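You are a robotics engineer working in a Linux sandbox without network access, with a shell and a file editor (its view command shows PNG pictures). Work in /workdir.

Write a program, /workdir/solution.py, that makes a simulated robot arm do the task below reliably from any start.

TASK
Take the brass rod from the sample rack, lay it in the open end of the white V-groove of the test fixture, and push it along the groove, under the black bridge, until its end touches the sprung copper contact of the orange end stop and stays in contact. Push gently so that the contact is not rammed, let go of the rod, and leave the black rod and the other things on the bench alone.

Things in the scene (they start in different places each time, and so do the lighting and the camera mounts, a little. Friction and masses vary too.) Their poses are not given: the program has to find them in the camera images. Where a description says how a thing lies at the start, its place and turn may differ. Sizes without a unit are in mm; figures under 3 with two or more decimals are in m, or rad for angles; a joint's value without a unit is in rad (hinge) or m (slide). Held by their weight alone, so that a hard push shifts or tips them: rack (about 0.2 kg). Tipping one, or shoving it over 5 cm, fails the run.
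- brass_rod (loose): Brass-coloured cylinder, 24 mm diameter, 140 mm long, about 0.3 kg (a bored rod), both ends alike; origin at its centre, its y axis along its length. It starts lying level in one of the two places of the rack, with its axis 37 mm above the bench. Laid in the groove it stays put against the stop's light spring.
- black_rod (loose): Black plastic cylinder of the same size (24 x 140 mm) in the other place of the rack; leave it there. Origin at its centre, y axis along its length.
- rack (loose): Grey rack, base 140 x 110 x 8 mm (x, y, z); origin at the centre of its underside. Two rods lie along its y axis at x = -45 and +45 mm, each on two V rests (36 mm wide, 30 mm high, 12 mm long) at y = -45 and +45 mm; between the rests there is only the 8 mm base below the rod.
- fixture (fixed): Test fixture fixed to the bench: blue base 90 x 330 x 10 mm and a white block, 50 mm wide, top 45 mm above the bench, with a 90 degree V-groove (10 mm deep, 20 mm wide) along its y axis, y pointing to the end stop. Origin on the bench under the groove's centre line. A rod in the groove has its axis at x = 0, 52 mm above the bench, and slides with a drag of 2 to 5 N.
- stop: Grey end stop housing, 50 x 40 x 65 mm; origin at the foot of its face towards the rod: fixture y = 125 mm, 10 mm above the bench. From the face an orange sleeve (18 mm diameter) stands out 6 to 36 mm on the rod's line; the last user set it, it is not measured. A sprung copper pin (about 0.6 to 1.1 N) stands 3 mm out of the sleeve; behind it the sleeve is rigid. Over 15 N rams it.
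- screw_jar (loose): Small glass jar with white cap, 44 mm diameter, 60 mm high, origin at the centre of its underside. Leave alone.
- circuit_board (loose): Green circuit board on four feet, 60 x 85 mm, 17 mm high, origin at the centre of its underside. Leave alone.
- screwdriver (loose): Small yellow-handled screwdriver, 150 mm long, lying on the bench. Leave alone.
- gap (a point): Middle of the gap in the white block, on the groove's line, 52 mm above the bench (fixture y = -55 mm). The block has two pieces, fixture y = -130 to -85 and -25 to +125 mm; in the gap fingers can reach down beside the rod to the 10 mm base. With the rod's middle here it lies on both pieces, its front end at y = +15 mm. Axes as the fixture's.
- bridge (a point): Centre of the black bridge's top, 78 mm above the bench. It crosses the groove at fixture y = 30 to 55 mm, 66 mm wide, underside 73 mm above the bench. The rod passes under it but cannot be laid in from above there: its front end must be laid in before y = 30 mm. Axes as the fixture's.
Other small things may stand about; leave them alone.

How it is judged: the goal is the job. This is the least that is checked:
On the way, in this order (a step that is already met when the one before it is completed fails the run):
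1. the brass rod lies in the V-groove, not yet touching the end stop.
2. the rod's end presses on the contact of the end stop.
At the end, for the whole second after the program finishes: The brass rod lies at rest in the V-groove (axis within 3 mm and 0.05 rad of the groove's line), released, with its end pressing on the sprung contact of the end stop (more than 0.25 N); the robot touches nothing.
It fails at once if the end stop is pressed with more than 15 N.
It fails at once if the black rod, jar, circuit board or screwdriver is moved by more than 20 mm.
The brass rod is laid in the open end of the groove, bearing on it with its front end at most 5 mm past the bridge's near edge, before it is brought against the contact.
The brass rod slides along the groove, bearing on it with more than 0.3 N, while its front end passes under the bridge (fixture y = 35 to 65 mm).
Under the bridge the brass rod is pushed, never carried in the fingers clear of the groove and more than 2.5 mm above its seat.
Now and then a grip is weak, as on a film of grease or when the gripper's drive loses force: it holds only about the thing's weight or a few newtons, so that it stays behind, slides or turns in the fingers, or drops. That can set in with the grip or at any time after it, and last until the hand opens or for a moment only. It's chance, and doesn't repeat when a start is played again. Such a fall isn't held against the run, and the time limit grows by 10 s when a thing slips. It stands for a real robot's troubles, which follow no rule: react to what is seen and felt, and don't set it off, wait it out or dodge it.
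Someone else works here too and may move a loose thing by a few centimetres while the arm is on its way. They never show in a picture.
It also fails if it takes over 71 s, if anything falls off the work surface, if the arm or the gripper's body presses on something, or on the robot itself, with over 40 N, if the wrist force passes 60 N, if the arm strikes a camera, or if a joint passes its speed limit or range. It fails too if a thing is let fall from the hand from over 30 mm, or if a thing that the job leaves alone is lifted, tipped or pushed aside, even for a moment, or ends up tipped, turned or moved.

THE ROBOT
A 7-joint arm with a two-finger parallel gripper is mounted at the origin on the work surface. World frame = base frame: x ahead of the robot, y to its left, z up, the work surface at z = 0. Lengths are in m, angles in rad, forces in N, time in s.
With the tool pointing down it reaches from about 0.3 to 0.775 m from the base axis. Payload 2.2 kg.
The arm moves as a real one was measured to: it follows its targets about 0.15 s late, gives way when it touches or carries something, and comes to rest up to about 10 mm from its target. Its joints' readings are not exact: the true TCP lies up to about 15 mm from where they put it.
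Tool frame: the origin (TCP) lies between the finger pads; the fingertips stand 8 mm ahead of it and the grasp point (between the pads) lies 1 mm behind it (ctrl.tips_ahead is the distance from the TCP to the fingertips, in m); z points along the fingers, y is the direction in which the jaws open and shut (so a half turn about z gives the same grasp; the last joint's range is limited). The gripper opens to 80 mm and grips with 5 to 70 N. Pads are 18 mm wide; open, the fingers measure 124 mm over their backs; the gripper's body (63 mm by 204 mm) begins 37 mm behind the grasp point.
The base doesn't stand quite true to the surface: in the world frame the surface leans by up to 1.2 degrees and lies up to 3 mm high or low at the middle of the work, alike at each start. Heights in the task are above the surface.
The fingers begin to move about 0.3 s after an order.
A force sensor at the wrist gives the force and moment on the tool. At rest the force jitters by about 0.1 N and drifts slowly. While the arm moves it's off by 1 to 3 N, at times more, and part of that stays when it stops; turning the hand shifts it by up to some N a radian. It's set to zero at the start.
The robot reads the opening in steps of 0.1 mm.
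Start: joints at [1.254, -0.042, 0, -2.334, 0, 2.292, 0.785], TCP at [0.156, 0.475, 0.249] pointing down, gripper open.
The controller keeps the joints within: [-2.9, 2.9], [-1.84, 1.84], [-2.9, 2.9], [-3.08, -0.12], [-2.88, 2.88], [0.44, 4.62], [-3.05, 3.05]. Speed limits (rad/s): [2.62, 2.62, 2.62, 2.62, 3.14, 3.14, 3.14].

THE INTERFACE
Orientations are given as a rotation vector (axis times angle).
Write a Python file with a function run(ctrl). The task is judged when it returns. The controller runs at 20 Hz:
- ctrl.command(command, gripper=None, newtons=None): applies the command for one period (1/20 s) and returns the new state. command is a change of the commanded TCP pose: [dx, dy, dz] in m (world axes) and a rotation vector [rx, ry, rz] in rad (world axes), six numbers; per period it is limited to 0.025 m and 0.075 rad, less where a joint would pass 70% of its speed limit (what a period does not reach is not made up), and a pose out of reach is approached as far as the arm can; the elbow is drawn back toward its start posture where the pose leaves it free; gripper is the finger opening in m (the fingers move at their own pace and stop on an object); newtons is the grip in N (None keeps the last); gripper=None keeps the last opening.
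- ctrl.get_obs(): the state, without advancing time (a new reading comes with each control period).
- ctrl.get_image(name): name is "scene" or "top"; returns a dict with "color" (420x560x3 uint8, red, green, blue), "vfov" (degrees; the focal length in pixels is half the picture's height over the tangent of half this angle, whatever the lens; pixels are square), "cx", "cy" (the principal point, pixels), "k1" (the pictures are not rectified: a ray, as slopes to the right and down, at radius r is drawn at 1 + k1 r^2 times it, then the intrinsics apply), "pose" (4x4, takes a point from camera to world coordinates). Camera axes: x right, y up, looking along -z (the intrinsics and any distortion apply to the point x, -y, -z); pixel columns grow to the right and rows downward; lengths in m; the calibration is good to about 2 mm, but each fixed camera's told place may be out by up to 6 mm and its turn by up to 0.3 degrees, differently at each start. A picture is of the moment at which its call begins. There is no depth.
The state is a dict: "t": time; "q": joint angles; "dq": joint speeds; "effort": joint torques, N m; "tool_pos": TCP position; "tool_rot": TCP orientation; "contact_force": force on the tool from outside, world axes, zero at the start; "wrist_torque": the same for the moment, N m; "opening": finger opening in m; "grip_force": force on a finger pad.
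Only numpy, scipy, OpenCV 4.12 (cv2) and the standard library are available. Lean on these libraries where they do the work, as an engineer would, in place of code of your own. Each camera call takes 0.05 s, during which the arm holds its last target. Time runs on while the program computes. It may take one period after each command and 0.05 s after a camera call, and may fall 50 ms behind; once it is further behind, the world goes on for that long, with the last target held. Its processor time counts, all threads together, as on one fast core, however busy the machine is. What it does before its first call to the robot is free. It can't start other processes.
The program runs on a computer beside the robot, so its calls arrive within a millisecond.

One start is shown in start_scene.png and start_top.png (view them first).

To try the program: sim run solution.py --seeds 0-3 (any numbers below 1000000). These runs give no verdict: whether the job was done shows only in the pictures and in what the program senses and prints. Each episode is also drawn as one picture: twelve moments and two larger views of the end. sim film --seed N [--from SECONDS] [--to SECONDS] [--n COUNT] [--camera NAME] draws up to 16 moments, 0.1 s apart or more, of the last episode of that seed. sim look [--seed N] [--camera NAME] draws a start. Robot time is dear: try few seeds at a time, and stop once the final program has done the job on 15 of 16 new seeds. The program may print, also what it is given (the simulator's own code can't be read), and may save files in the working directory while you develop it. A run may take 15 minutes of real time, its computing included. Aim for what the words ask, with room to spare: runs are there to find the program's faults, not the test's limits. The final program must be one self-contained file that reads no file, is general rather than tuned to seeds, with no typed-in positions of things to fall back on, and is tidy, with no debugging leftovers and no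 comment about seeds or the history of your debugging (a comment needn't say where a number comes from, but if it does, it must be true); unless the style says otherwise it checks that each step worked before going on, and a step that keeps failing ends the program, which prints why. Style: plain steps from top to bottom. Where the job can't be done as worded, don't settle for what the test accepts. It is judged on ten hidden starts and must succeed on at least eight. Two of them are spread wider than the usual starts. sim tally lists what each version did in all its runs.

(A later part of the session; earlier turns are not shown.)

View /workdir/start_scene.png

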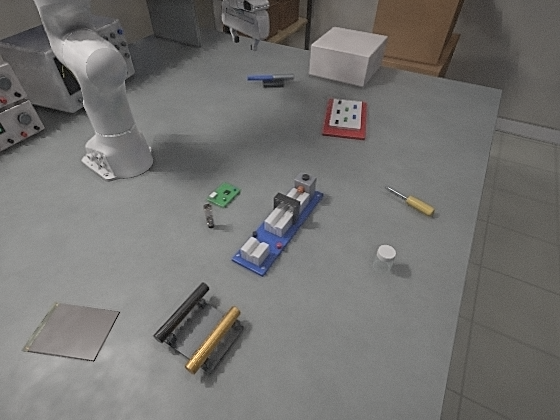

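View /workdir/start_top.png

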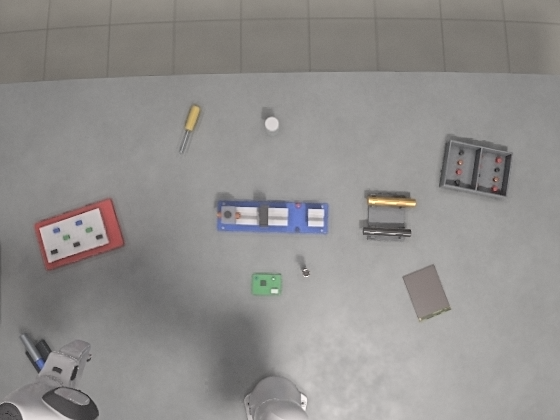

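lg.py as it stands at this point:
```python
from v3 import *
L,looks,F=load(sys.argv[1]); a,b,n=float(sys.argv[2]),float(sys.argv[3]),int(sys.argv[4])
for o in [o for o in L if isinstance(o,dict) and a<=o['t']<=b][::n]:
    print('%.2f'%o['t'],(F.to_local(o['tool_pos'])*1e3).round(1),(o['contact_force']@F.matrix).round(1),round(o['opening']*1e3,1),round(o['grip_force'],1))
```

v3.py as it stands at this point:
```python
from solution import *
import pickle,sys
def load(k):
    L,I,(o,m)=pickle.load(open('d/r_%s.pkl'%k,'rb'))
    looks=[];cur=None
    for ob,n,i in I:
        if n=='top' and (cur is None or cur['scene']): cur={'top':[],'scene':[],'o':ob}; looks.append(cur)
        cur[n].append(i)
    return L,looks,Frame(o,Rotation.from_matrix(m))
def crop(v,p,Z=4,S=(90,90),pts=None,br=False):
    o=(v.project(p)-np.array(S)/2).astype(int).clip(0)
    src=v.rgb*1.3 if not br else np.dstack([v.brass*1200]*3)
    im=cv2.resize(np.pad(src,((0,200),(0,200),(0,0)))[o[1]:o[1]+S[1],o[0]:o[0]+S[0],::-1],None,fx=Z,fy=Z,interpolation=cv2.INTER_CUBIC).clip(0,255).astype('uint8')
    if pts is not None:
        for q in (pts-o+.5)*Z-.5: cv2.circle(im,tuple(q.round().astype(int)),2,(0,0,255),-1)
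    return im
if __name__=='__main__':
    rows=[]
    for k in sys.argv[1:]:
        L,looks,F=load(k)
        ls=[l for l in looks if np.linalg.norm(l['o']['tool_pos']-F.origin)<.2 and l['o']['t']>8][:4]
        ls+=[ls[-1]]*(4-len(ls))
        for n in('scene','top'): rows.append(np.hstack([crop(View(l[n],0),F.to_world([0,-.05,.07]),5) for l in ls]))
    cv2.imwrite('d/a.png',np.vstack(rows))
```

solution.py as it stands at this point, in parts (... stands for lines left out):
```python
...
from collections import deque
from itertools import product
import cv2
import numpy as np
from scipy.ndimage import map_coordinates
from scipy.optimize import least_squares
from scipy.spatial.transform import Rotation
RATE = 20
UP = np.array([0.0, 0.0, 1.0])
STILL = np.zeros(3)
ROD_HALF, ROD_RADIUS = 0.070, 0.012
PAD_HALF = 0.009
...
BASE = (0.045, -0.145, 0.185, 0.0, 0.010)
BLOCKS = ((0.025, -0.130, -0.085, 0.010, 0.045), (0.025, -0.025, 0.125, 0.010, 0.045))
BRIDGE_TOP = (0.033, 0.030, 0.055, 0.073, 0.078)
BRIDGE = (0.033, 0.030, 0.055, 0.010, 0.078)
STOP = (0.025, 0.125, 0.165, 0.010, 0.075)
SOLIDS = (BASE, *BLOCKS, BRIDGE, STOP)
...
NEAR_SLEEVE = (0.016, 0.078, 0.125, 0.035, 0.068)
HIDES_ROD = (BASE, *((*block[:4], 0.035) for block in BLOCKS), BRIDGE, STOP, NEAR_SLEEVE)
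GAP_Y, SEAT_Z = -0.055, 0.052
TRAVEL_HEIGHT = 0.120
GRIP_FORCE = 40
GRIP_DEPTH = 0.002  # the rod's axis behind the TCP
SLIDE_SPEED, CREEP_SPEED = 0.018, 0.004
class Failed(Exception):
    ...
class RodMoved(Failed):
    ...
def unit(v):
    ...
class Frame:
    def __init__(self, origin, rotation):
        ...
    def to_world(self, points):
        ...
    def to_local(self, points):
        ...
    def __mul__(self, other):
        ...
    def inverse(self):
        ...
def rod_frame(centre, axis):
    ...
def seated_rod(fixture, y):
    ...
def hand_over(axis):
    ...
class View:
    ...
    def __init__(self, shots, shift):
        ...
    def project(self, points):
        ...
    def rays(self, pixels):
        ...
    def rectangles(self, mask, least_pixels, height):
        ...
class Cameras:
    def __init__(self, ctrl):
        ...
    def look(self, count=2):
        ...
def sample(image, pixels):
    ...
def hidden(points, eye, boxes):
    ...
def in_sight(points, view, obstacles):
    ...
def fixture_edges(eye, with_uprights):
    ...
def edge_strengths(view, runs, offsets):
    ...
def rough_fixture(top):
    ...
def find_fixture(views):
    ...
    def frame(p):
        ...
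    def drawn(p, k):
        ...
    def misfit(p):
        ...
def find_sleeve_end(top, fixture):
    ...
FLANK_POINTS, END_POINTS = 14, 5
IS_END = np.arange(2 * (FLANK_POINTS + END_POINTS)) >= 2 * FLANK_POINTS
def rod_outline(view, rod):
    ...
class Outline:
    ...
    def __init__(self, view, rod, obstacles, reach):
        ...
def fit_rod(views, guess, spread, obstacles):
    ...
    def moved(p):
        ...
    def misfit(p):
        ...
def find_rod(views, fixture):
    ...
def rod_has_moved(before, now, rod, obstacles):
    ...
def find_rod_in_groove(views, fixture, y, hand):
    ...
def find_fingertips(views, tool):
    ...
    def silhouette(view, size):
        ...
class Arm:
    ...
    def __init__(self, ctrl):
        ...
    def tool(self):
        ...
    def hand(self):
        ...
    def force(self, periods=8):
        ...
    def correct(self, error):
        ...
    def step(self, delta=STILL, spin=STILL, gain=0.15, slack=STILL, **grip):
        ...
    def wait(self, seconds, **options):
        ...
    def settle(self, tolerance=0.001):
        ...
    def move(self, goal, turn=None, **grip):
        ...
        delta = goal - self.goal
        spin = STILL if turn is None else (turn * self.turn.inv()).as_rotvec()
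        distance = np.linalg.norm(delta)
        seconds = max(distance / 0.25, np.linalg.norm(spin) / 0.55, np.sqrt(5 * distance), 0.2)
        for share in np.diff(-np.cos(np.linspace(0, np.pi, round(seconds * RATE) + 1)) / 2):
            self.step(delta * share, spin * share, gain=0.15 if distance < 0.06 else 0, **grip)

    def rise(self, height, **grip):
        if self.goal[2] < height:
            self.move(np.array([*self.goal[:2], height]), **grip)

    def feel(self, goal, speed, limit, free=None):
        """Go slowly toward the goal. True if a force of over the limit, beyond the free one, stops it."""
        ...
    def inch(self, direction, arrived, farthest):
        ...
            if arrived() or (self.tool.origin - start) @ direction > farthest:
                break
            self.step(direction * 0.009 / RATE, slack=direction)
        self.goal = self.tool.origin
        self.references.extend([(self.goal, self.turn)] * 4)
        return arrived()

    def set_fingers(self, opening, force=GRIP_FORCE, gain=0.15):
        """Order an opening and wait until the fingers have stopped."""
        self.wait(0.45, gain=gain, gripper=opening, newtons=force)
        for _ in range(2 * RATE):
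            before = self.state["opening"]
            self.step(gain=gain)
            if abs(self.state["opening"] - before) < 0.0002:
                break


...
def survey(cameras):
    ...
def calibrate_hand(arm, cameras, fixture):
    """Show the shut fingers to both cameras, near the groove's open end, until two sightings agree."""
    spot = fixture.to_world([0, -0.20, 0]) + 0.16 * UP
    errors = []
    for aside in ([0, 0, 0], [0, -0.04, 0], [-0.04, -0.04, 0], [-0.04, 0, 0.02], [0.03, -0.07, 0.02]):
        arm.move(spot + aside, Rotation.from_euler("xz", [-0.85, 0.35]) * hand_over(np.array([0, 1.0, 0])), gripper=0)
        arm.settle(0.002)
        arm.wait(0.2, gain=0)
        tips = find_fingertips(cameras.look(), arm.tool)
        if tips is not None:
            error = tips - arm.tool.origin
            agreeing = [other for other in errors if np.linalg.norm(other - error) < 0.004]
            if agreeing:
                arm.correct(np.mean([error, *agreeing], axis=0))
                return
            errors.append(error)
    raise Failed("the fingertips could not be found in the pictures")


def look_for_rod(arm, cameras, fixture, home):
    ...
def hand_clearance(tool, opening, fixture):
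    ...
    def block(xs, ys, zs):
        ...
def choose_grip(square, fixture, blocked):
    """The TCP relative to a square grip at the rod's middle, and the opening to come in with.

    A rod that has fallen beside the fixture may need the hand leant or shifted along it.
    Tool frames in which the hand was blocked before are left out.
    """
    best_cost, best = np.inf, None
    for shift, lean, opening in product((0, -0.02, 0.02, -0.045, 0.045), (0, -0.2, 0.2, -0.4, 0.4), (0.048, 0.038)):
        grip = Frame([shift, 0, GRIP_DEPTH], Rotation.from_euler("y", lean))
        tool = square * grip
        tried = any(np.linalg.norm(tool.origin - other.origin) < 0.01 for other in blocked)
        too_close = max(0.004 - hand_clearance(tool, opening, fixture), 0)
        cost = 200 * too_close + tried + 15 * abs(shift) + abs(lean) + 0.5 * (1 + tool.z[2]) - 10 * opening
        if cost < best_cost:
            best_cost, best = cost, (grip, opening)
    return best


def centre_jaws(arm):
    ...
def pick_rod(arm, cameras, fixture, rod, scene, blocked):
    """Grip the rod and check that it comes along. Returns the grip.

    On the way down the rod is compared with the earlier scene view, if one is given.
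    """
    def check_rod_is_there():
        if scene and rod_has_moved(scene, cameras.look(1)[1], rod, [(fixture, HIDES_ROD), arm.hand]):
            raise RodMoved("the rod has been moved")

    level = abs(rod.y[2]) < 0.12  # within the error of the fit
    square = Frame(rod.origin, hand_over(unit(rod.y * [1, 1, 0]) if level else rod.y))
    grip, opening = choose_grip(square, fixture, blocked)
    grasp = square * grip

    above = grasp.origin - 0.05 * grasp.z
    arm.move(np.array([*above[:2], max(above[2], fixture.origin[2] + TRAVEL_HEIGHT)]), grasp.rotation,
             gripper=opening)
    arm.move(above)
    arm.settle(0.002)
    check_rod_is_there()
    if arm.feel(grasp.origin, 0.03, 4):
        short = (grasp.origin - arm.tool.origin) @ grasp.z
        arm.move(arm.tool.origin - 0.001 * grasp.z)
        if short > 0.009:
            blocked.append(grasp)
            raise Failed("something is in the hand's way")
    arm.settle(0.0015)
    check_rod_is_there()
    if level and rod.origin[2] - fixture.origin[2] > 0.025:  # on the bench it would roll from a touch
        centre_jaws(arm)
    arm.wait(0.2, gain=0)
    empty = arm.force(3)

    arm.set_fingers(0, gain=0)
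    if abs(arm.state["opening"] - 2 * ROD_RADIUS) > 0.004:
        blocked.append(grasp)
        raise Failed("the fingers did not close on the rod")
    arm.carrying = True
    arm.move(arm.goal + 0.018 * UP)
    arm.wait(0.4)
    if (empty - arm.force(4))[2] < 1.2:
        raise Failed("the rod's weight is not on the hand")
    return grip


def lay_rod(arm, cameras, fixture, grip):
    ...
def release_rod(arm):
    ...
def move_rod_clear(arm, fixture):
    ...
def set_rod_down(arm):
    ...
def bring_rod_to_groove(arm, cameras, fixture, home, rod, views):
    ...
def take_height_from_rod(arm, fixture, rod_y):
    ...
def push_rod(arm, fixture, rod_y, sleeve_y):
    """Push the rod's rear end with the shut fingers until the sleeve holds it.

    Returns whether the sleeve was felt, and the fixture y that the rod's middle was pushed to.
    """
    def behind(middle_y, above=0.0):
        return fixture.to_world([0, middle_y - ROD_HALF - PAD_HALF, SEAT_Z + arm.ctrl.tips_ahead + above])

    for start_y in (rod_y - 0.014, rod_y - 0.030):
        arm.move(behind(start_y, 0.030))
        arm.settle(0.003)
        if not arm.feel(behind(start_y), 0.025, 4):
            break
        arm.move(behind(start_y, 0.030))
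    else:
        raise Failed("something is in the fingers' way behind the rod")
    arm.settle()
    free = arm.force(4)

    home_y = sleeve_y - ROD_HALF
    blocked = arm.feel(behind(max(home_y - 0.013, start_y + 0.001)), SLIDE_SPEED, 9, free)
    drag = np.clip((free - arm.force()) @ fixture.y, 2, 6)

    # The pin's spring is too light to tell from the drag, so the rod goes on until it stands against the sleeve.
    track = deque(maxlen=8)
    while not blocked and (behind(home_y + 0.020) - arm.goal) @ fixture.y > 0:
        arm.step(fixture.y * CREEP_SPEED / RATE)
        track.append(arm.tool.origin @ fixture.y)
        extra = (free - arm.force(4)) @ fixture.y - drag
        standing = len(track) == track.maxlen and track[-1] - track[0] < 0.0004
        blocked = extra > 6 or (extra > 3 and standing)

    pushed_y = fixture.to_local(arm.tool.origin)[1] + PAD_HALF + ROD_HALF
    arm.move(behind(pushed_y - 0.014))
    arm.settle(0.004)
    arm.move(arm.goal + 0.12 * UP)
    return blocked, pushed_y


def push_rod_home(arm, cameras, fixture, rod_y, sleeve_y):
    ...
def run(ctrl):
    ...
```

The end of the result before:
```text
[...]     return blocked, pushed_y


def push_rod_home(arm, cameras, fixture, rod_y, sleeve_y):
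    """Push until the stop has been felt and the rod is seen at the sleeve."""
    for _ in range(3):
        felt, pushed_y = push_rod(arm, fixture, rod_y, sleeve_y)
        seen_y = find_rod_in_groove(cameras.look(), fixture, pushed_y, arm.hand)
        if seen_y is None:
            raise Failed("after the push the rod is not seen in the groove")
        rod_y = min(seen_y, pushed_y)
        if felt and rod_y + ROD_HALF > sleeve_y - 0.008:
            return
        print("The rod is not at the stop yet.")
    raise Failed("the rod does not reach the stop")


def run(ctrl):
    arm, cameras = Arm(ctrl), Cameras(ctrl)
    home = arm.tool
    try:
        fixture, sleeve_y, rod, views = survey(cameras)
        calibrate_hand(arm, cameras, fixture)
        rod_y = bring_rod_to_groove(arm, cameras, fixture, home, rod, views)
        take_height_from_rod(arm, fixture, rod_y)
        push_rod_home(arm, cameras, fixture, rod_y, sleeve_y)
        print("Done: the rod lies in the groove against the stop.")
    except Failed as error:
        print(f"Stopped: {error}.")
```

```bash
cd /workdir; sed 's/array//g; s/np.float64//g; s/  */ /g' d/out.txt | cut -c1-180 | head -24; python3 lg.py 462970 14 19 2 | head -60
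```

```text
seed 0: ran (66.33 s, 0.23 s of it while the program computed)
 peaks (forces smoothed over 0.04 s; joint_speed as a share of its limit): {'wrist_N': 7.52, 'joint_speed': 0.57}
 printed:
 0.4 fit_rod (([ 565.2, -245.5, 46.5]), 'd', ([-0.1, 0.8, 4.9]), ([-0.08 , 0.996, -0.051]), ([0.98, 0.98]))
 0.4 survey (([557.1, 173.2, 6.6]), ([-0.008, -0.006, -0.294]), 'sleeve', (0.09400000000000001))
 3.8 find_fingertips [-3.6 1.7 2.4]
 5.7 find_fingertips [-3.9 2.2 1. ]
 grip dF [-0. 1.2 0.5] dp [-0.4 0.7 0.3]
 15.7 pick_rod FAILED the rod slipped out of the fingers
 Attempt 1 at laying the rod: the rod slipped out of the fingers.
 18.5 fit_rod (([ 130.4, -397.6, 33.7]), 'd', ([-0.4, 0.2, 2.6]), ([-0.071, 0.997, -0.042]), ([0.98, 0.98]))
 18.9 fit_rod (([ 130.7, -397.9, 35.7]), 'd', ([-0.1, -0.1, 4.6]), ([-0.071, 0.995, -0.063]), ([0.98, 0.98]))
 19.3 fit_rod (([ 130.8, -398. , 34.9]), 'd', ([-0.1, -0.3, 3.9]), ([-0.071, 0.996, -0.05 ]), ([0.98, 0.98]))
 19.4 fit_rod (([ 0., -398., 52.]), 'd', ([0., 0., 0.]), ([ 0.29 , 0.957, -0.008]), ([0.02, 0.02]))
 grip dF [0.2 0.7 0.6] dp [-0.2 0.6 0.5]
 29.0 pick_rod (([ 130.8, -399. , 49.5]), ([-0.1, 0.4, -3.3]), ([-0.072, 0.006, 0.001]), 0.0232, 40.0, (([0. , 0. , 0.002]), ([0., 0., 0.])))
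 32.0 fit_rod (([ -1.3, -55. , 90.2]), 'd', ([-0.4, -0.8, 2.4]), ([ 0.294, 0.952, -0.088]), ([0.91, 0.94]))
 34.4 lay_rod (([ -0.1, -54.3, 46.7]), ([-2.1, -0.9, 1.2]), ([0.084, 0.612, 0.108]), 0.0232, 40.0, None)
 36.0 fit_rod (([ -1. , -54.7, 52.6]), 'd', ([-1. , 0.3, 0.6]), ([ 0.281, 0.96 , -0.008]), ([0.92, 0.96]))
 40.1 take_height_from_rod [-3.8 2. 3.7]
 54.2 push_rod (([ 8.9, -64.2, 172.7]), ([ 0.1, -0.2, 1.4]), ([-0.021, 0.033, -0.002]), 0.0004, 0.0, (np.True_, (0.02633211451012507)))
 stalled at 0.02633211451012507
 [(25.9, 0.2), (26.0, 0.8), (26.1, 0.8), (26.1, 1.3), (26.1, 1.8), (26.1, 2.4), (26.2, 3.0), (26.2, 3.5), (26.2, 4.2), (26.3, 5.0)]
 Done: the rod lies in the groove against the stop.
14.03 [ 135.9 -400.1   30.8] [-0.6 -0.1  0.2] 35.0 0.0
14.12 [ 135.6 -400.2   30.6] [-0.6  0.2  0.1] 35.0 0.0
14.22 [ 135.3 -400.3   30.4] [-0.4  0.3  0.1] 35.0 0.0
14.32 [ 135.  -400.4   30.2] [-0.4  0.2  0.1] 35.0 0.0
14.43 [ 134.7 -400.5   30.3] [-0.4 -0.  -0.1] 35.0 0.0
14.53 [ 134.1 -400.7   30.9] [-0.3  0.1  0.3] 35.0 0.0
14.62 [ 133.4 -400.7   32. ] [-0.4 -0.3 -0.1] 35.0 0.0
14.72 [ 132.9 -400.7   32.7] [-0.4 -0.2  0.1] 35.0 0.0
14.82 [ 132.6 -400.6   32.8] [-0.5  0.1  0.1] 35.0 0.0
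14.93 [ 132.5 -400.6   32.7] [-0.2 -0.1 -0.1] 35.0 0.0
15.03 [ 132.4 -400.6   32.7] [-0.4 -0.1  0. ] 32.9 0.0
15.12 [ 132.4 -400.6   32.7] [-0.4  0.   0. ] 24.2 0.0
15.22 [ 132.4 -400.6   32.7] [ 0.7  0.2 -0.4] 23.2 40.0
15.32 [ 132.4 -400.6   32.7] [ 0.8  0.2 -0.8] 23.2 40.0
15.43 [ 132.6 -400.6   33.2] [-1.1 -0.1 -1.2] 23.7 8.7
15.53 [ 133.  -401.1   37.1] [-2.4 -0.8 -1.8] 23.7 8.4
15.62 [ 134.  -401.6   44.7] [-1.7 -0.3  3.5] 22.5 8.5
15.72 [ 135.1 -402.3   54. ] [ 0.7 -0.1  2. ] 6.9 0.0
15.82 [ 134.7 -402.2   56.6] [0.  0.  0.8] 0.8 0.0
15.93 [ 132.3 -401.9   54.7] [-0.3  0.3 -0.7] 0.4 0.0
16.02 [ 131.3 -401.8   53.9] [-0.8 -0.2  0.6] 2.6 0.3
16.12 [ 131.3 -401.8   53.9] [-0.2  0.3 -0.2] 11.3 0.0
16.23 [ 131.3 -401.8   53.9] [-0.2  0.1  0. ] 21.1 0.0
16.32 [ 131.3 -401.8   53.9] [-0.4 -0.   0.4] 31.1 0.0
16.43 [ 131.3 -401.8   53.9] [-0.5 -0.1  0.2] 40.8 0.0
16.52 [ 131.3 -401.8   53.9] [-0.5  0.1  0.2] 43.6 0.0
16.62 [ 131.3 -401.8   53.9] [-0.3  0.1  0. ] 44.0 0.0
16.73 [ 131.3 -401.8   53.9] [-0.4  0.3  0.1] 44.0 0.0
16.82 [ 131.4 -401.8   54.3] [-0.5  0.5 -0.3] 44.0 0.0
16.93 [ 133.4 -402.    59.8] [ 0.3 -0.  -1.9] 44.0 0.0
17.02 [ 136.2 -402.4   74.8] [-0.6  0.   0.4] 44.0 0.0
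17.12 [ 138.  -402.7   96.1] [-0.9  0.7  2.9] 44.0 0.0
17.23 [ 138.1 -402.7  115.3] [ 0.4 -0.3  1. ] 44.0 0.0
17.32 [ 136.5 -402.4  124.1] [-0.8 -0.3  1.5] 44.0 0.0
17.43 [ 133.8 -399.   123.6] [-1.  -1.4 -1. ] 44.0 0.0
17.52 [ 131.7 -386.3  123.4] [-0.5  0.1 -2.9] 44.0 0.0
17.62 [ 129.2 -363.1  130.1] [ 0.1  0.9 -2.6] 44.0 0.0
17.73 [ 123.7 -332.2  144.2] [-1.6 -1.5 -0.6] 44.0 0.0
17.82 [ 114.6 -297.6  162.3] [ 1.5 -0.1  0.3] 44.0 0.0
17.93 [ 102.8 -262.1  181.1] [-0.7  2.2  1. ] 44.0 0.0
18.02 [  90.1 -228.   198.8] [-2.3 -0.3 -0.8] 44.0 0.0
18.12 [  78.3 -197.3  214.5] [-1.   0.2 -0.4] 44.0 0.0
18.23 [  68.4 -171.8  227.5] [-0.7 -1.   0.4] 44.0 0.0
18.32 [  60.6 -153.3  236.8] [0.1 2.  2.1] 44.0 0.0
18.52 [  54.2 -140.4  243.5] [-0.4  0.5  0.6] 44.0 0.0
18.62 [  54.4 -141.6  243.4] [-0.6  0.7 -0.6] 44.0 0.0
18.73 [  54.9 -143.6  243.2] [-0.1  0.2  0.1] 44.0 0.0
18.98 [  54.6 -146.2  241.8] [-0.1 -0.1 -0.2] 44.0 0.0
```

```bash
cd /workdir; python3 - <<'E'
s=open('solution.py').read()
def rep(a,b):
    global s
    assert s.count(a)==1,(a,s.count(a)); s=s.replace(a,b)
rep("""        raise Failed("the rod's weight is not on the hand")
""","""        raise Failed("the rod's weight is not on the hand")
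    if arm.state["grip_force"] < GRIP_FORCE / 2:
        raise Failed("the grip is too weak to carry the rod")
""")
rep("opening, force=GRIP_FORCE, gain=0.15)","opening, gain=0.15)")
rep("newtons=force)","newtons=GRIP_FORCE)")
rep("def rise(self, height, **grip):","def rise(self, height):")
rep("self.move(np.array([*self.goal[:2], height]), **grip)","self.move(np.array([*self.goal[:2], height]))")
rep("    Tool frames in which the hand was blocked before are left out.","    Places where the hand was blocked before are avoided.")
rep("# The pin's spring is too light to tell from the drag, so the rod goes on until it stands against the sleeve.","# The pin's light spring is hard to tell from the drag, so the rod creeps on until the sleeve holds it.")
rep("""    best_cost, best = np.inf, None
    for shift, lean, opening in product((0, -0.02, 0.02, -0.045, 0.045), (0, -0.2, 0.2, -0.4, 0.4), (0.048, 0.038)):""","""    shifts, leans, openings = (0, -0.02, 0.02, -0.045, 0.045), (0, -0.2, 0.2, -0.4, 0.4), (0.048, 0.038)
    best_cost, best = np.inf, None
    for shift, lean, opening in product(shifts, leans, openings):""")
rep("""    errors = []
    for aside in""","""    tilted = Rotation.from_euler("xz", [-0.85, 0.35]) * hand_over(np.array([0, 1.0, 0]))
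    errors = []
    for aside in""")
rep("""Rotation.from_euler("xz", [-0.85, 0.35]) * hand_over(np.array([0, 1.0, 0])), gripper=0)""","tilted, gripper=0)")
open('solution.py','w').write(s)
E
cat solution.py - > t.py <<'E'

def run(ctrl):
    try:
        F,s,rod,v=survey(Cameras(ctrl))
        m=fit_rod(v,rod,[.03,.03,.03,.3,.3],[])[1] if rod else None
        print('S',(F.origin*1e3).round(),F.rotation.as_euler('xyz').round(3),round(s,3),rod and ((rod.origin-F.origin*UP)*1e3).round(),rod and rod.y.round(2),np.round(m,2))
    except Failed as e: print('S FAIL',e)
E
sim run t.py --seeds 100-129 | grep -E '^\s+S|Error|Trace'
```

```text
    S [456. 180.   5.] [-0.015  0.001 -0.276] 0.107 [ 514. -317.   46.] [-0.28  0.96  0.01] [0.98 0.98]
    S [674. 139.  -2.] [-0.016 -0.001  0.058] 0.109 [ 581. -131.   39.] [-0.3   0.95 -0.05] [0.98 0.98]
    S [474.  22.   2.] [-0.008  0.005 -0.117] 0.119 [ 491. -318.   38.] [-0.15  0.99 -0.05] [0.98 0.98]
    S [569.  25. -19.] [ 0.003 -0.015  0.215] 0.096 [ 470. -360.   41.] [ 0.02  1.   -0.  ] [0.98 0.98]
    S [615. 109. -11.] [-0.012  0.005 -0.224] 0.106 [ 544. -276.   41.] [ 0.22  0.97 -0.02] [0.98 0.98]
    S [594. 175.   1.] [-0.009 -0.001  0.004] 0.104 [ 615. -264.   33.] [-0.1   1.    0.01] [0.98 0.98]
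    S [675.   4.   5.] [-0.015  0.001 -0.021] 0.089 [ 539. -336.   37.] [-0.03  1.   -0.01] [0.98 0.98]
    S [524. 115.  -5.] [-0.015 -0.002  0.139] 0.119 [ 483. -385.   43.] [ 0.09  1.   -0.01] [0.98 0.98]
    S [537. 209.   0.] [-0.018  0.002 -0.09 ] 0.096 [ 440. -387.   46.] [0.06 1.   0.01] [0.98 0.98]
    S [498. 121.   7.] [-0.02   0.    -0.097] 0.113 [ 514. -302.   43.] [ 0.14  0.99 -0.04] [0.98 0.98]
    S [530.  84. -16.] [-0.011 -0.002 -0.001] 0.112 [ 489. -363.   45.] [-0.21  0.98 -0.05] [0.98 0.98]
    S [525. 134.   4.] [-0.017 -0.004  0.093] 0.118 [ 434. -405.   39.] [-0.05  1.    0.04] [0.98 0.98]
    S [580.  75. -12.] [-0.006  0.01  -0.285] 0.106 [ 483. -275.   41.] [0.57 0.82 0.01] [0.98 0.98]
    S [496. 190.   1.] [-0.014 -0.012  0.067] 0.112 [ 496. -180.   39.] [ 0.1   0.99 -0.03] [0.98 0.98]
    S [558. -48.  14.] [-0.025  0.008  0.124] 0.119 [ 638. -322.   39.] [ 0.32  0.95 -0.04] [0.98 0.98]
    S [525.  -0. -12.] [-0.006  0.003  0.194] 0.113 [ 459. -388.   40.] [0.03 1.   0.  ] [0.98 0.98]
    S [628. 191.  -9.] [-0.014 -0.002  0.27 ] 0.099 [ 622. -192.   38.] [-0.16  0.99  0.04] [0.98 0.98]
    S [493. 191.  -5.] [-0.003  0.012 -0.085] 0.116 [ 454. -257.   38.] [ 0.46  0.89 -0.01] [0.98 0.98]
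    S [503. 200.  -9.] [-0.009  0.    -0.171] 0.107 [ 547. -351.   44.] [-0.59  0.8  -0.09] [0.98 0.98]
    S [601. 145.  -7.] [-0.006  0.004 -0.224] 0.103 [ 610. -312.   37.] [0.65 0.76 0.02] [0.98 0.98]
    S [459. -29.   1.] [-0.019  0.004  0.094] 0.101 [ 597. -231.   40.] [ 0.13  0.99 -0.04] [0.98 0.98]
    S [625.   7.   3.] [-0.019  0.023  0.047] 0.107 [ 540. -279.   40.] [ 0.49  0.87 -0.  ] [0.98 0.98]
    S [539.  33.  -6.] [-0.01   0.007 -0.179] 0.107 [ 599. -335.   40.] [0.48 0.88 0.01] [0.98 0.98]
    S [618.  14.  -1.] [-0.01  -0.003 -0.191] 0.11 [ 557. -322.   41.] [-0.07  1.    0.01] [0.98 0.98]
    S [624. 197.  12.] [-0.017 -0.009  0.148] 0.104 [ 583. -280.   40.] [-0.37  0.92 -0.09] [0.98 0.98]
    S [639.  98.  -8.] [-0.011 -0.004 -0.189] 0.093 [ 538. -245.   44.] [-0.5   0.86 -0.06] [0.98 0.98]
    S [641. 203.   7.] [-0.024  0.01   0.287] 0.1 [ 440. -433.   45.] [-0.34  0.93 -0.12] [0.98 0.98]
    S [457. 124.   0.] [-0.01   0.008  0.248] 0.101 [ 566. -174.   37.] [-0.57  0.82 -0.05] [0.98 0.98]
    S [654.  24.  -1.] [-0.017 -0.007 -0.057] 0.099 [ 531. -409.   46.] [-0.46  0.88 -0.08] [0.98 0.98]
    S [532. 169. -10.] [-0.007 -0.002  0.239] 0.113 [ 556. -356.   43.] [0.56 0.83 0.01] [0.98 0.98]
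```

```bash
cd /workdir; sed -i 's/level = abs(rod.y\[2\]) < 0.12 /level = abs(rod.y[2]) < 0.16 /' solution.py; sim run solution.py --seeds 200-207 | grep -v '^  printed'; sim run solution.py --seeds 208-215| grep -v '^  printed'; sim tally | tail -4
```

```text
seed 200: ran (40.24 s, 0.09 s of it while the program computed)
  peaks (forces smoothed over 0.04 s; joint_speed as a share of its limit): {'wrist_N': 6.32, 'joint_speed': 0.47}
    Done: the rod lies in the groove against the stop.
seed 201: ran (41.38 s, 0.08 s of it while the program computed)
  peaks (forces smoothed over 0.04 s; joint_speed as a share of its limit): {'wrist_N': 6.42, 'joint_speed': 0.47}
    Done: the rod lies in the groove against the stop.
seed 202: ran (39.58 s, 0.08 s of it while the program computed)
  peaks (forces smoothed over 0.04 s; joint_speed as a share of its limit): {'wrist_N': 6.24, 'joint_speed': 0.7}
    Done: the rod lies in the groove against the stop.
seed 203: ran (40.28 s, 0.07 s of it while the program computed)
  peaks (forces smoothed over 0.04 s; joint_speed as a share of its limit): {'wrist_N': 6.5, 'joint_speed': 0.46}
    Done: the rod lies in the groove against the stop.
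seed 204: ran (54.98 s, 0.08 s of it while the program computed)
  peaks (forces smoothed over 0.04 s; joint_speed as a share of its limit): {'wrist_N': 7.98, 'joint_speed': 0.49}
    Attempt 1 at laying the rod: the rod slipped out of the fingers.
    Done: the rod lies in the groove against the stop.
seed 205: ran (41.26 s, 0.06 s of it while the program computed)
  peaks (forces smoothed over 0.04 s; joint_speed as a share of its limit): {'wrist_N': 6.2, 'joint_speed': 0.48}
    Done: the rod lies in the groove against the stop.
seed 206: ran (38.78 s, 0.08 s of it while the program computed)
  peaks (forces smoothed over 0.04 s; joint_speed as a share of its limit): {'wrist_N': 6.43, 'joint_speed': 0.69}
    Done: the rod lies in the groove against the stop.
seed 207: ran (39.95 s, 0.05 s of it while the program computed)
  peaks (forces smoothed over 0.04 s; joint_speed as a share of its limit): {'wrist_N': 5.84, 'joint_speed': 0.46}
    Done: the rod lies in the groove against the stop.
seed 200 drawn, picture: /workdir/pics/film_85_200.png
seed 201 drawn, picture: /workdir/pics/film_85_201.png
seed 202 drawn, picture: /workdir/pics/film_85_202.png
seed 203 drawn, picture: /workdir/pics/film_85_203.png
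seed 204 drawn, picture: /workdir/pics/film_85_204.png
seed 205 drawn, picture: /workdir/pics/film_85_205.png
seed 206 drawn, picture: /workdir/pics/film_85_206.png
seed 207 drawn, picture: /workdir/pics/film_85_207.png
8 run
seed 208: ran (39.66 s, 0.06 s of it while the program computed)
  peaks (forces smoothed over 0.04 s; joint_speed as a share of its limit): {'wrist_N': 6.71, 'joint_speed': 0.65}
    Done: the rod lies in the groove against the stop.
seed 209: ran (43.04 s, 0.09 s of it while the program computed)
  peaks (forces smoothed over 0.04 s; joint_speed as a share of its limit): {'wrist_N': 6.31, 'joint_speed': 0.68}
    Done: the rod lies in the groove against the stop.
seed 210: ran (43.39 s, 0.09 s of it while the program computed)
  peaks (forces smoothed over 0.04 s; joint_speed as a share of its limit): {'wrist_N': 6.44, 'joint_speed': 0.53}
    Done: the rod lies in the groove against the stop.
seed 211: ran (38.87 s, 0.07 s of it while the program computed)
  peaks (forces smoothed over 0.04 s; joint_speed as a share of its limit): {'wrist_N': 6.22, 'joint_speed': 0.59}
    Done: the rod lies in the groove against the stop.
seed 212: ran (40.68 s, 0.07 s of it while the program computed)
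  peaks (forces smoothed over 0.04 s; joint_speed as a share of its limit): {'wrist_N': 6.56, 'joint_speed': 0.65}
    Done: the rod lies in the groove against the stop.
seed 213: ran (41.29 s, 0.09 s of it while the program computed)
  peaks (forces smoothed over 0.04 s; joint_speed as a share of its limit): {'wrist_N': 6.86, 'joint_speed': 0.34}
    Done: the rod lies in the groove against the stop.
seed 214: ran (42.05 s, 0.05 s of it while the program computed)
  peaks (forces smoothed over 0.04 s; joint_speed as a share of its limit): {'wrist_N': 6.24, 'joint_speed': 0.45}
    Done: the rod lies in the groove against the stop.
seed 215: ran (43.28 s, 0.07 s of it while the program computed)
  peaks (forces smoothed over 0.04 s; joint_speed as a share of its limit): {'wrist_N': 6.06, 'joint_speed': 0.47}
    Done: the rod lies in the groove against the stop.
seed 208 drawn, picture: /workdir/pics/film_93_208.png
seed 209 drawn, picture: /workdir/pics/film_93_209.png
seed 210 drawn, picture: /workdir/pics/film_93_210.png
seed 211 drawn, picture: /workdir/pics/film_93_211.png
seed 212 drawn, picture: /workdir/pics/film_93_212.png
seed 213 drawn, picture: /workdir/pics/film_93_213.png
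seed 214 drawn, picture: /workdir/pics/film_93_214.png
seed 215 drawn, picture: /workdir/pics/film_93_215.png
8 run
version 12, t.py: 1 runs, on seeds 44; peak wrist force 22 N, highest fall 38 mm, largest shift of a thing to be left alone 0 mm
version 13, t.py: 1 runs, on seeds 0; peak wrist force 8 N, highest fall 0 mm, largest shift of a thing to be left alone 2 mm
version 14, t.py: 30 runs, on seeds 100-129; peak wrist force 0 N, highest fall 0 mm, largest shift of a thing to be left alone 0 mm
version 15, solution.py as it stands: 16 runs, on seeds 200-215; peak wrist force 8 N, highest fall 0 mm, largest shift of a thing to be left alone 2 mm
```

```bash
cd /workdir; sim tally; python3 -c "
import cv2,glob,numpy as np
fs=sorted(glob.glob('pics/film_85_*')+glob.glob('pics/film_93_*')); im=[cv2.imread(f) for f in fs]; print(im[0].shape)
h=im[0].shape[0]
c=[cv2.resize(i[675:],None,fx=.55,fy=.55,interpolation=cv2.INTER_AREA) for i in im]; c+=[c[0]*0]*2
cv2.imwrite('d/a.png',np.vstack([np.hstack(c[i:i+3]) for i in range(0,18,3)]))"; grep -n -i -E 'seed|debug|pickle|open\(' solution.py
```

View /workdir/pics/film_85_204.png

View /workdir/d/a.png

```text
versions 1-3: 10 runs
version 4, t.py: 2 runs, on seeds 0-1; peak wrist force 7 N, highest fall 1 mm, largest shift of a thing to be left alone 3 mm
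version 5, t.py: 6 runs, on seeds 1-6; peak wrist force 7 N, highest fall 0 mm, largest shift of a thing to be left alone 4 mm
version 6, t.py: 4 runs, on seeds 1-4; peak wrist force 33 N, highest fall 55 mm, largest shift of a thing to be left alone 4 mm
version 7, t.py: 3 runs, on seeds 20-22; peak wrist force 8 N, highest fall 0 mm, largest shift of a thing to be left alone 2 mm
version 8, t.py: 1 runs, on seeds 1; peak wrist force 6 N, highest fall 55 mm, largest shift of a thing to be left alone 0 mm
version 9, t.py: 8 runs, on seeds 30-37; peak wrist force 12 N, highest fall 0 mm, largest shift of a thing to be left alone 1 mm
version 10, t.py: 5 runs, on seeds 30-34; peak wrist force 12 N, highest fall 2 mm, largest shift of a thing to be left alone 7 mm
version 11, t.py: 6 runs, on seeds 40-45; peak wrist force 8 N, highest fall 68 mm, largest shift of a thing to be left alone 95 mm
version 12, t.py: 1 runs, on seeds 44; peak wrist force 22 N, highest fall 38 mm, largest shift of a thing to be left alone 0 mm
version 13, t.py: 1 runs, on seeds 0; peak wrist force 8 N, highest fall 0 mm, largest shift of a thing to be left alone 2 mm
version 14, t.py: 30 runs, on seeds 100-129; peak wrist force 0 N, highest fall 0 mm, largest shift of a thing to be left alone 0 mm
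version 15, solution.py as it stands: 16 runs, on seeds 200-215; peak wrist force 8 N, highest fall 0 mm, largest shift of a thing to be left alone 2 mm
(1125, 1200, 3)
```

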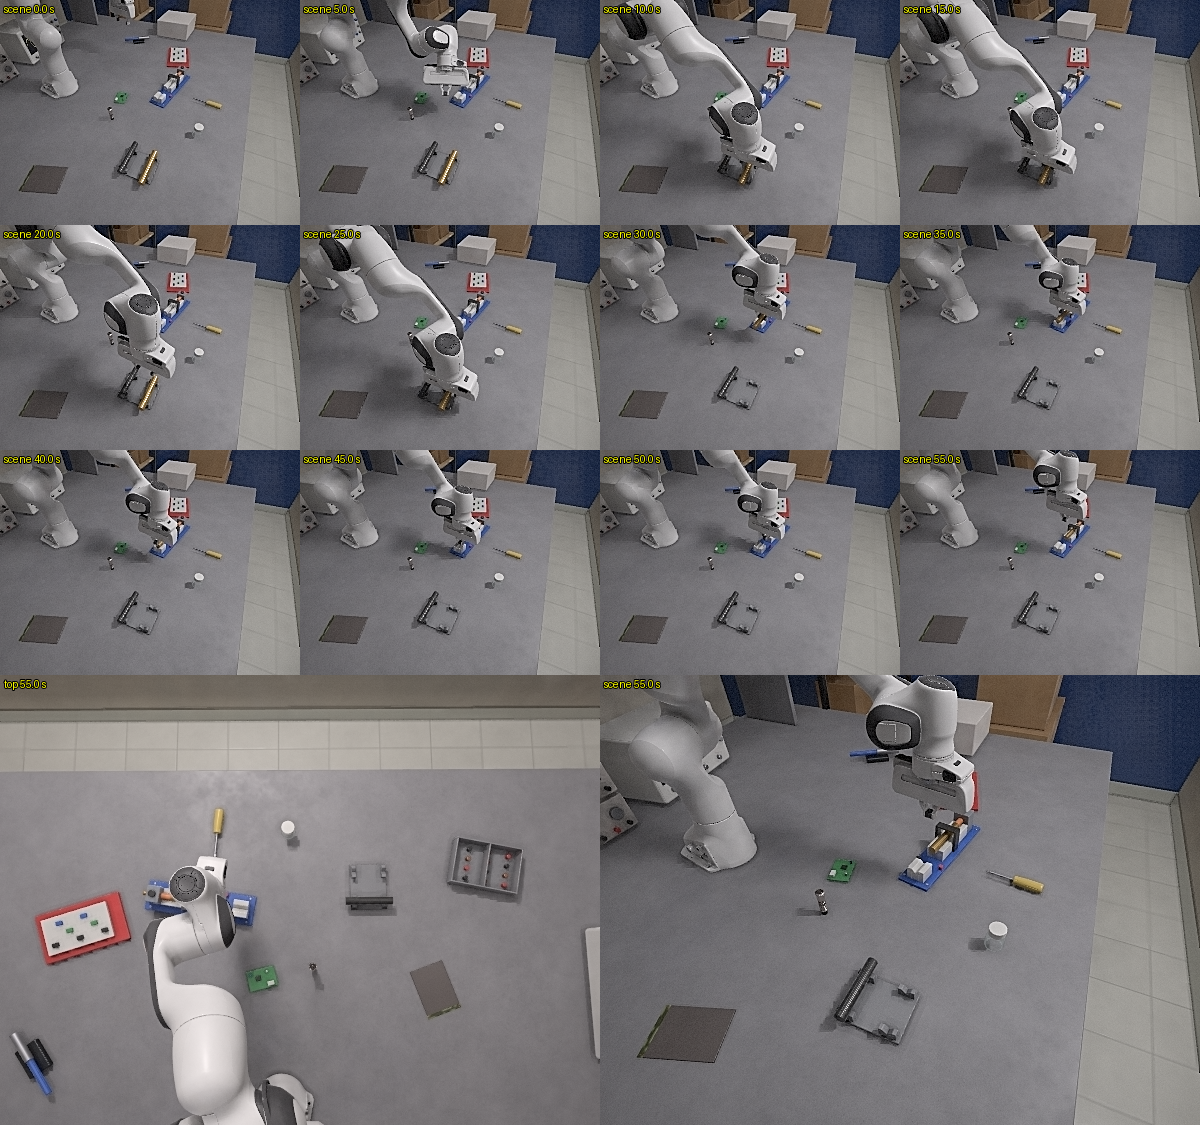

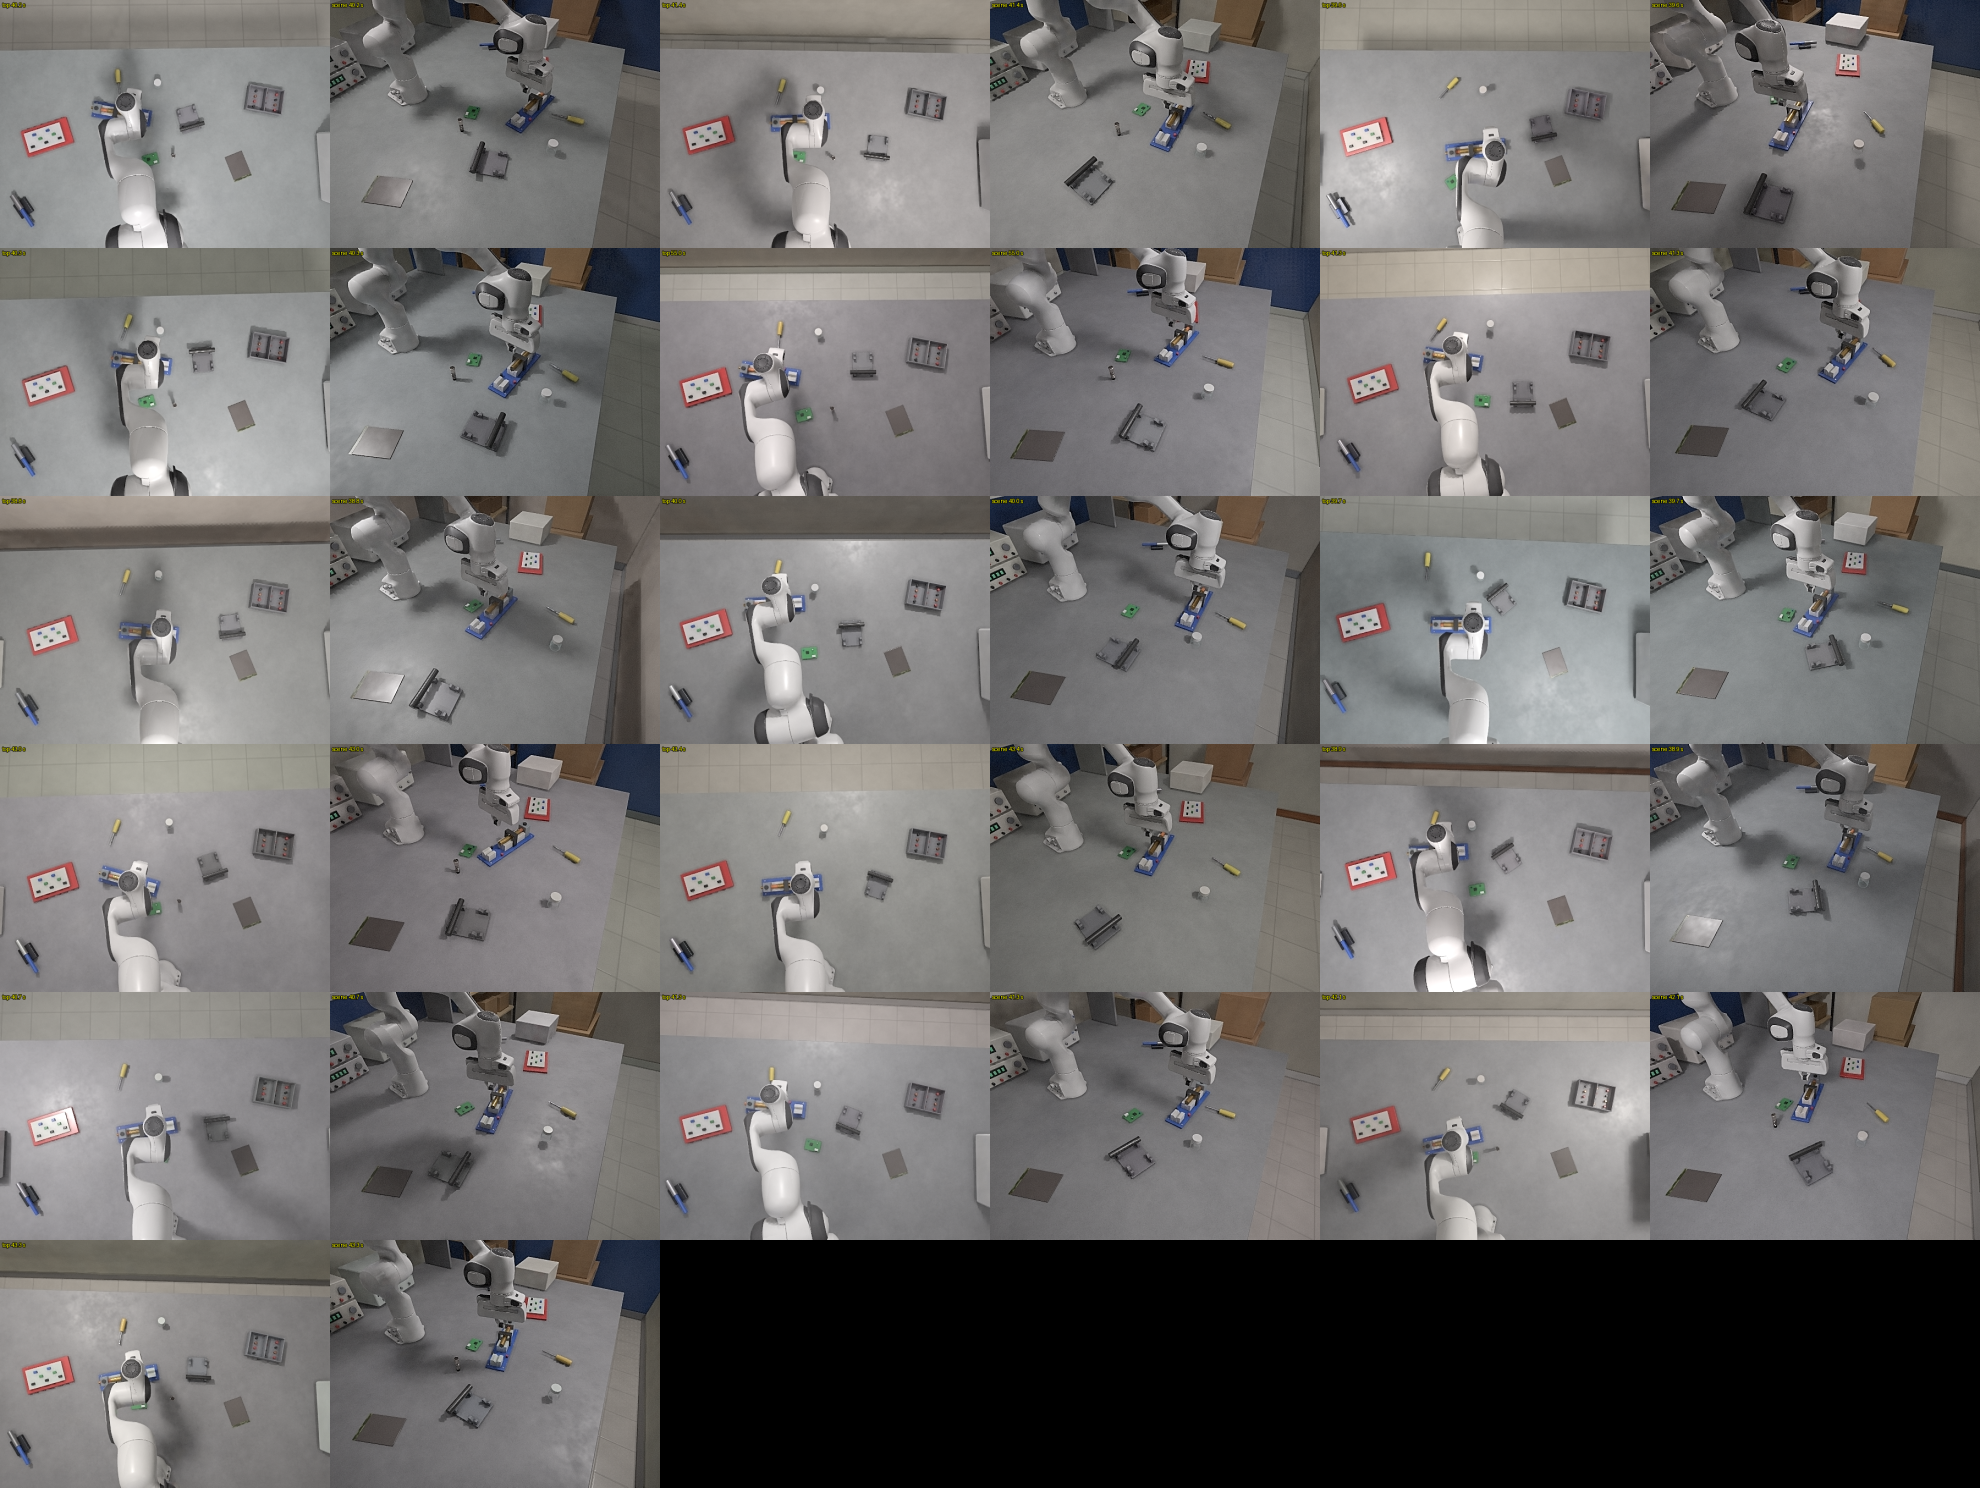

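```bash
cd /workdir; python3 - <<'E'
from v3 import *
r=[]
for k in '461571 444375 456372 479661 455219'.split():
    L,looks,F=load(k); l=[l for l in looks if l['o']['t']>(30 if k=='455219' else 18.3)][0]
    r.append(np.vstack([x['top'][0]['color'][60:330,110:450,::-1] for x in (looks[0],l,looks[-1])]))
cv2.imwrite('d/a.png',np.hstack(r))
E
rm -f t.py; rm -rf __pycache__
```

View /workdir/d/a.png

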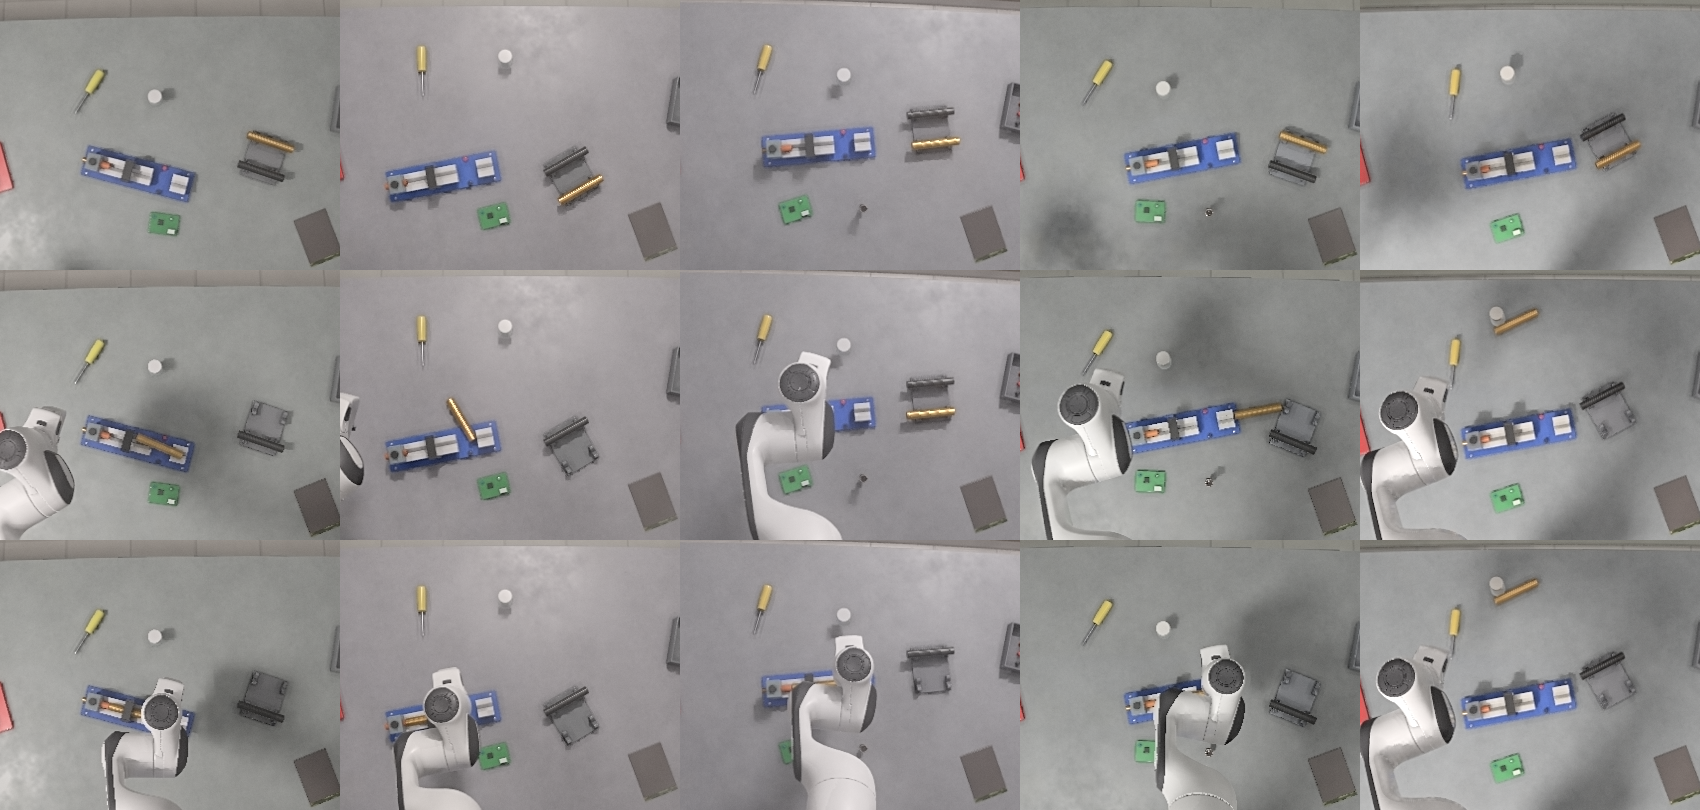

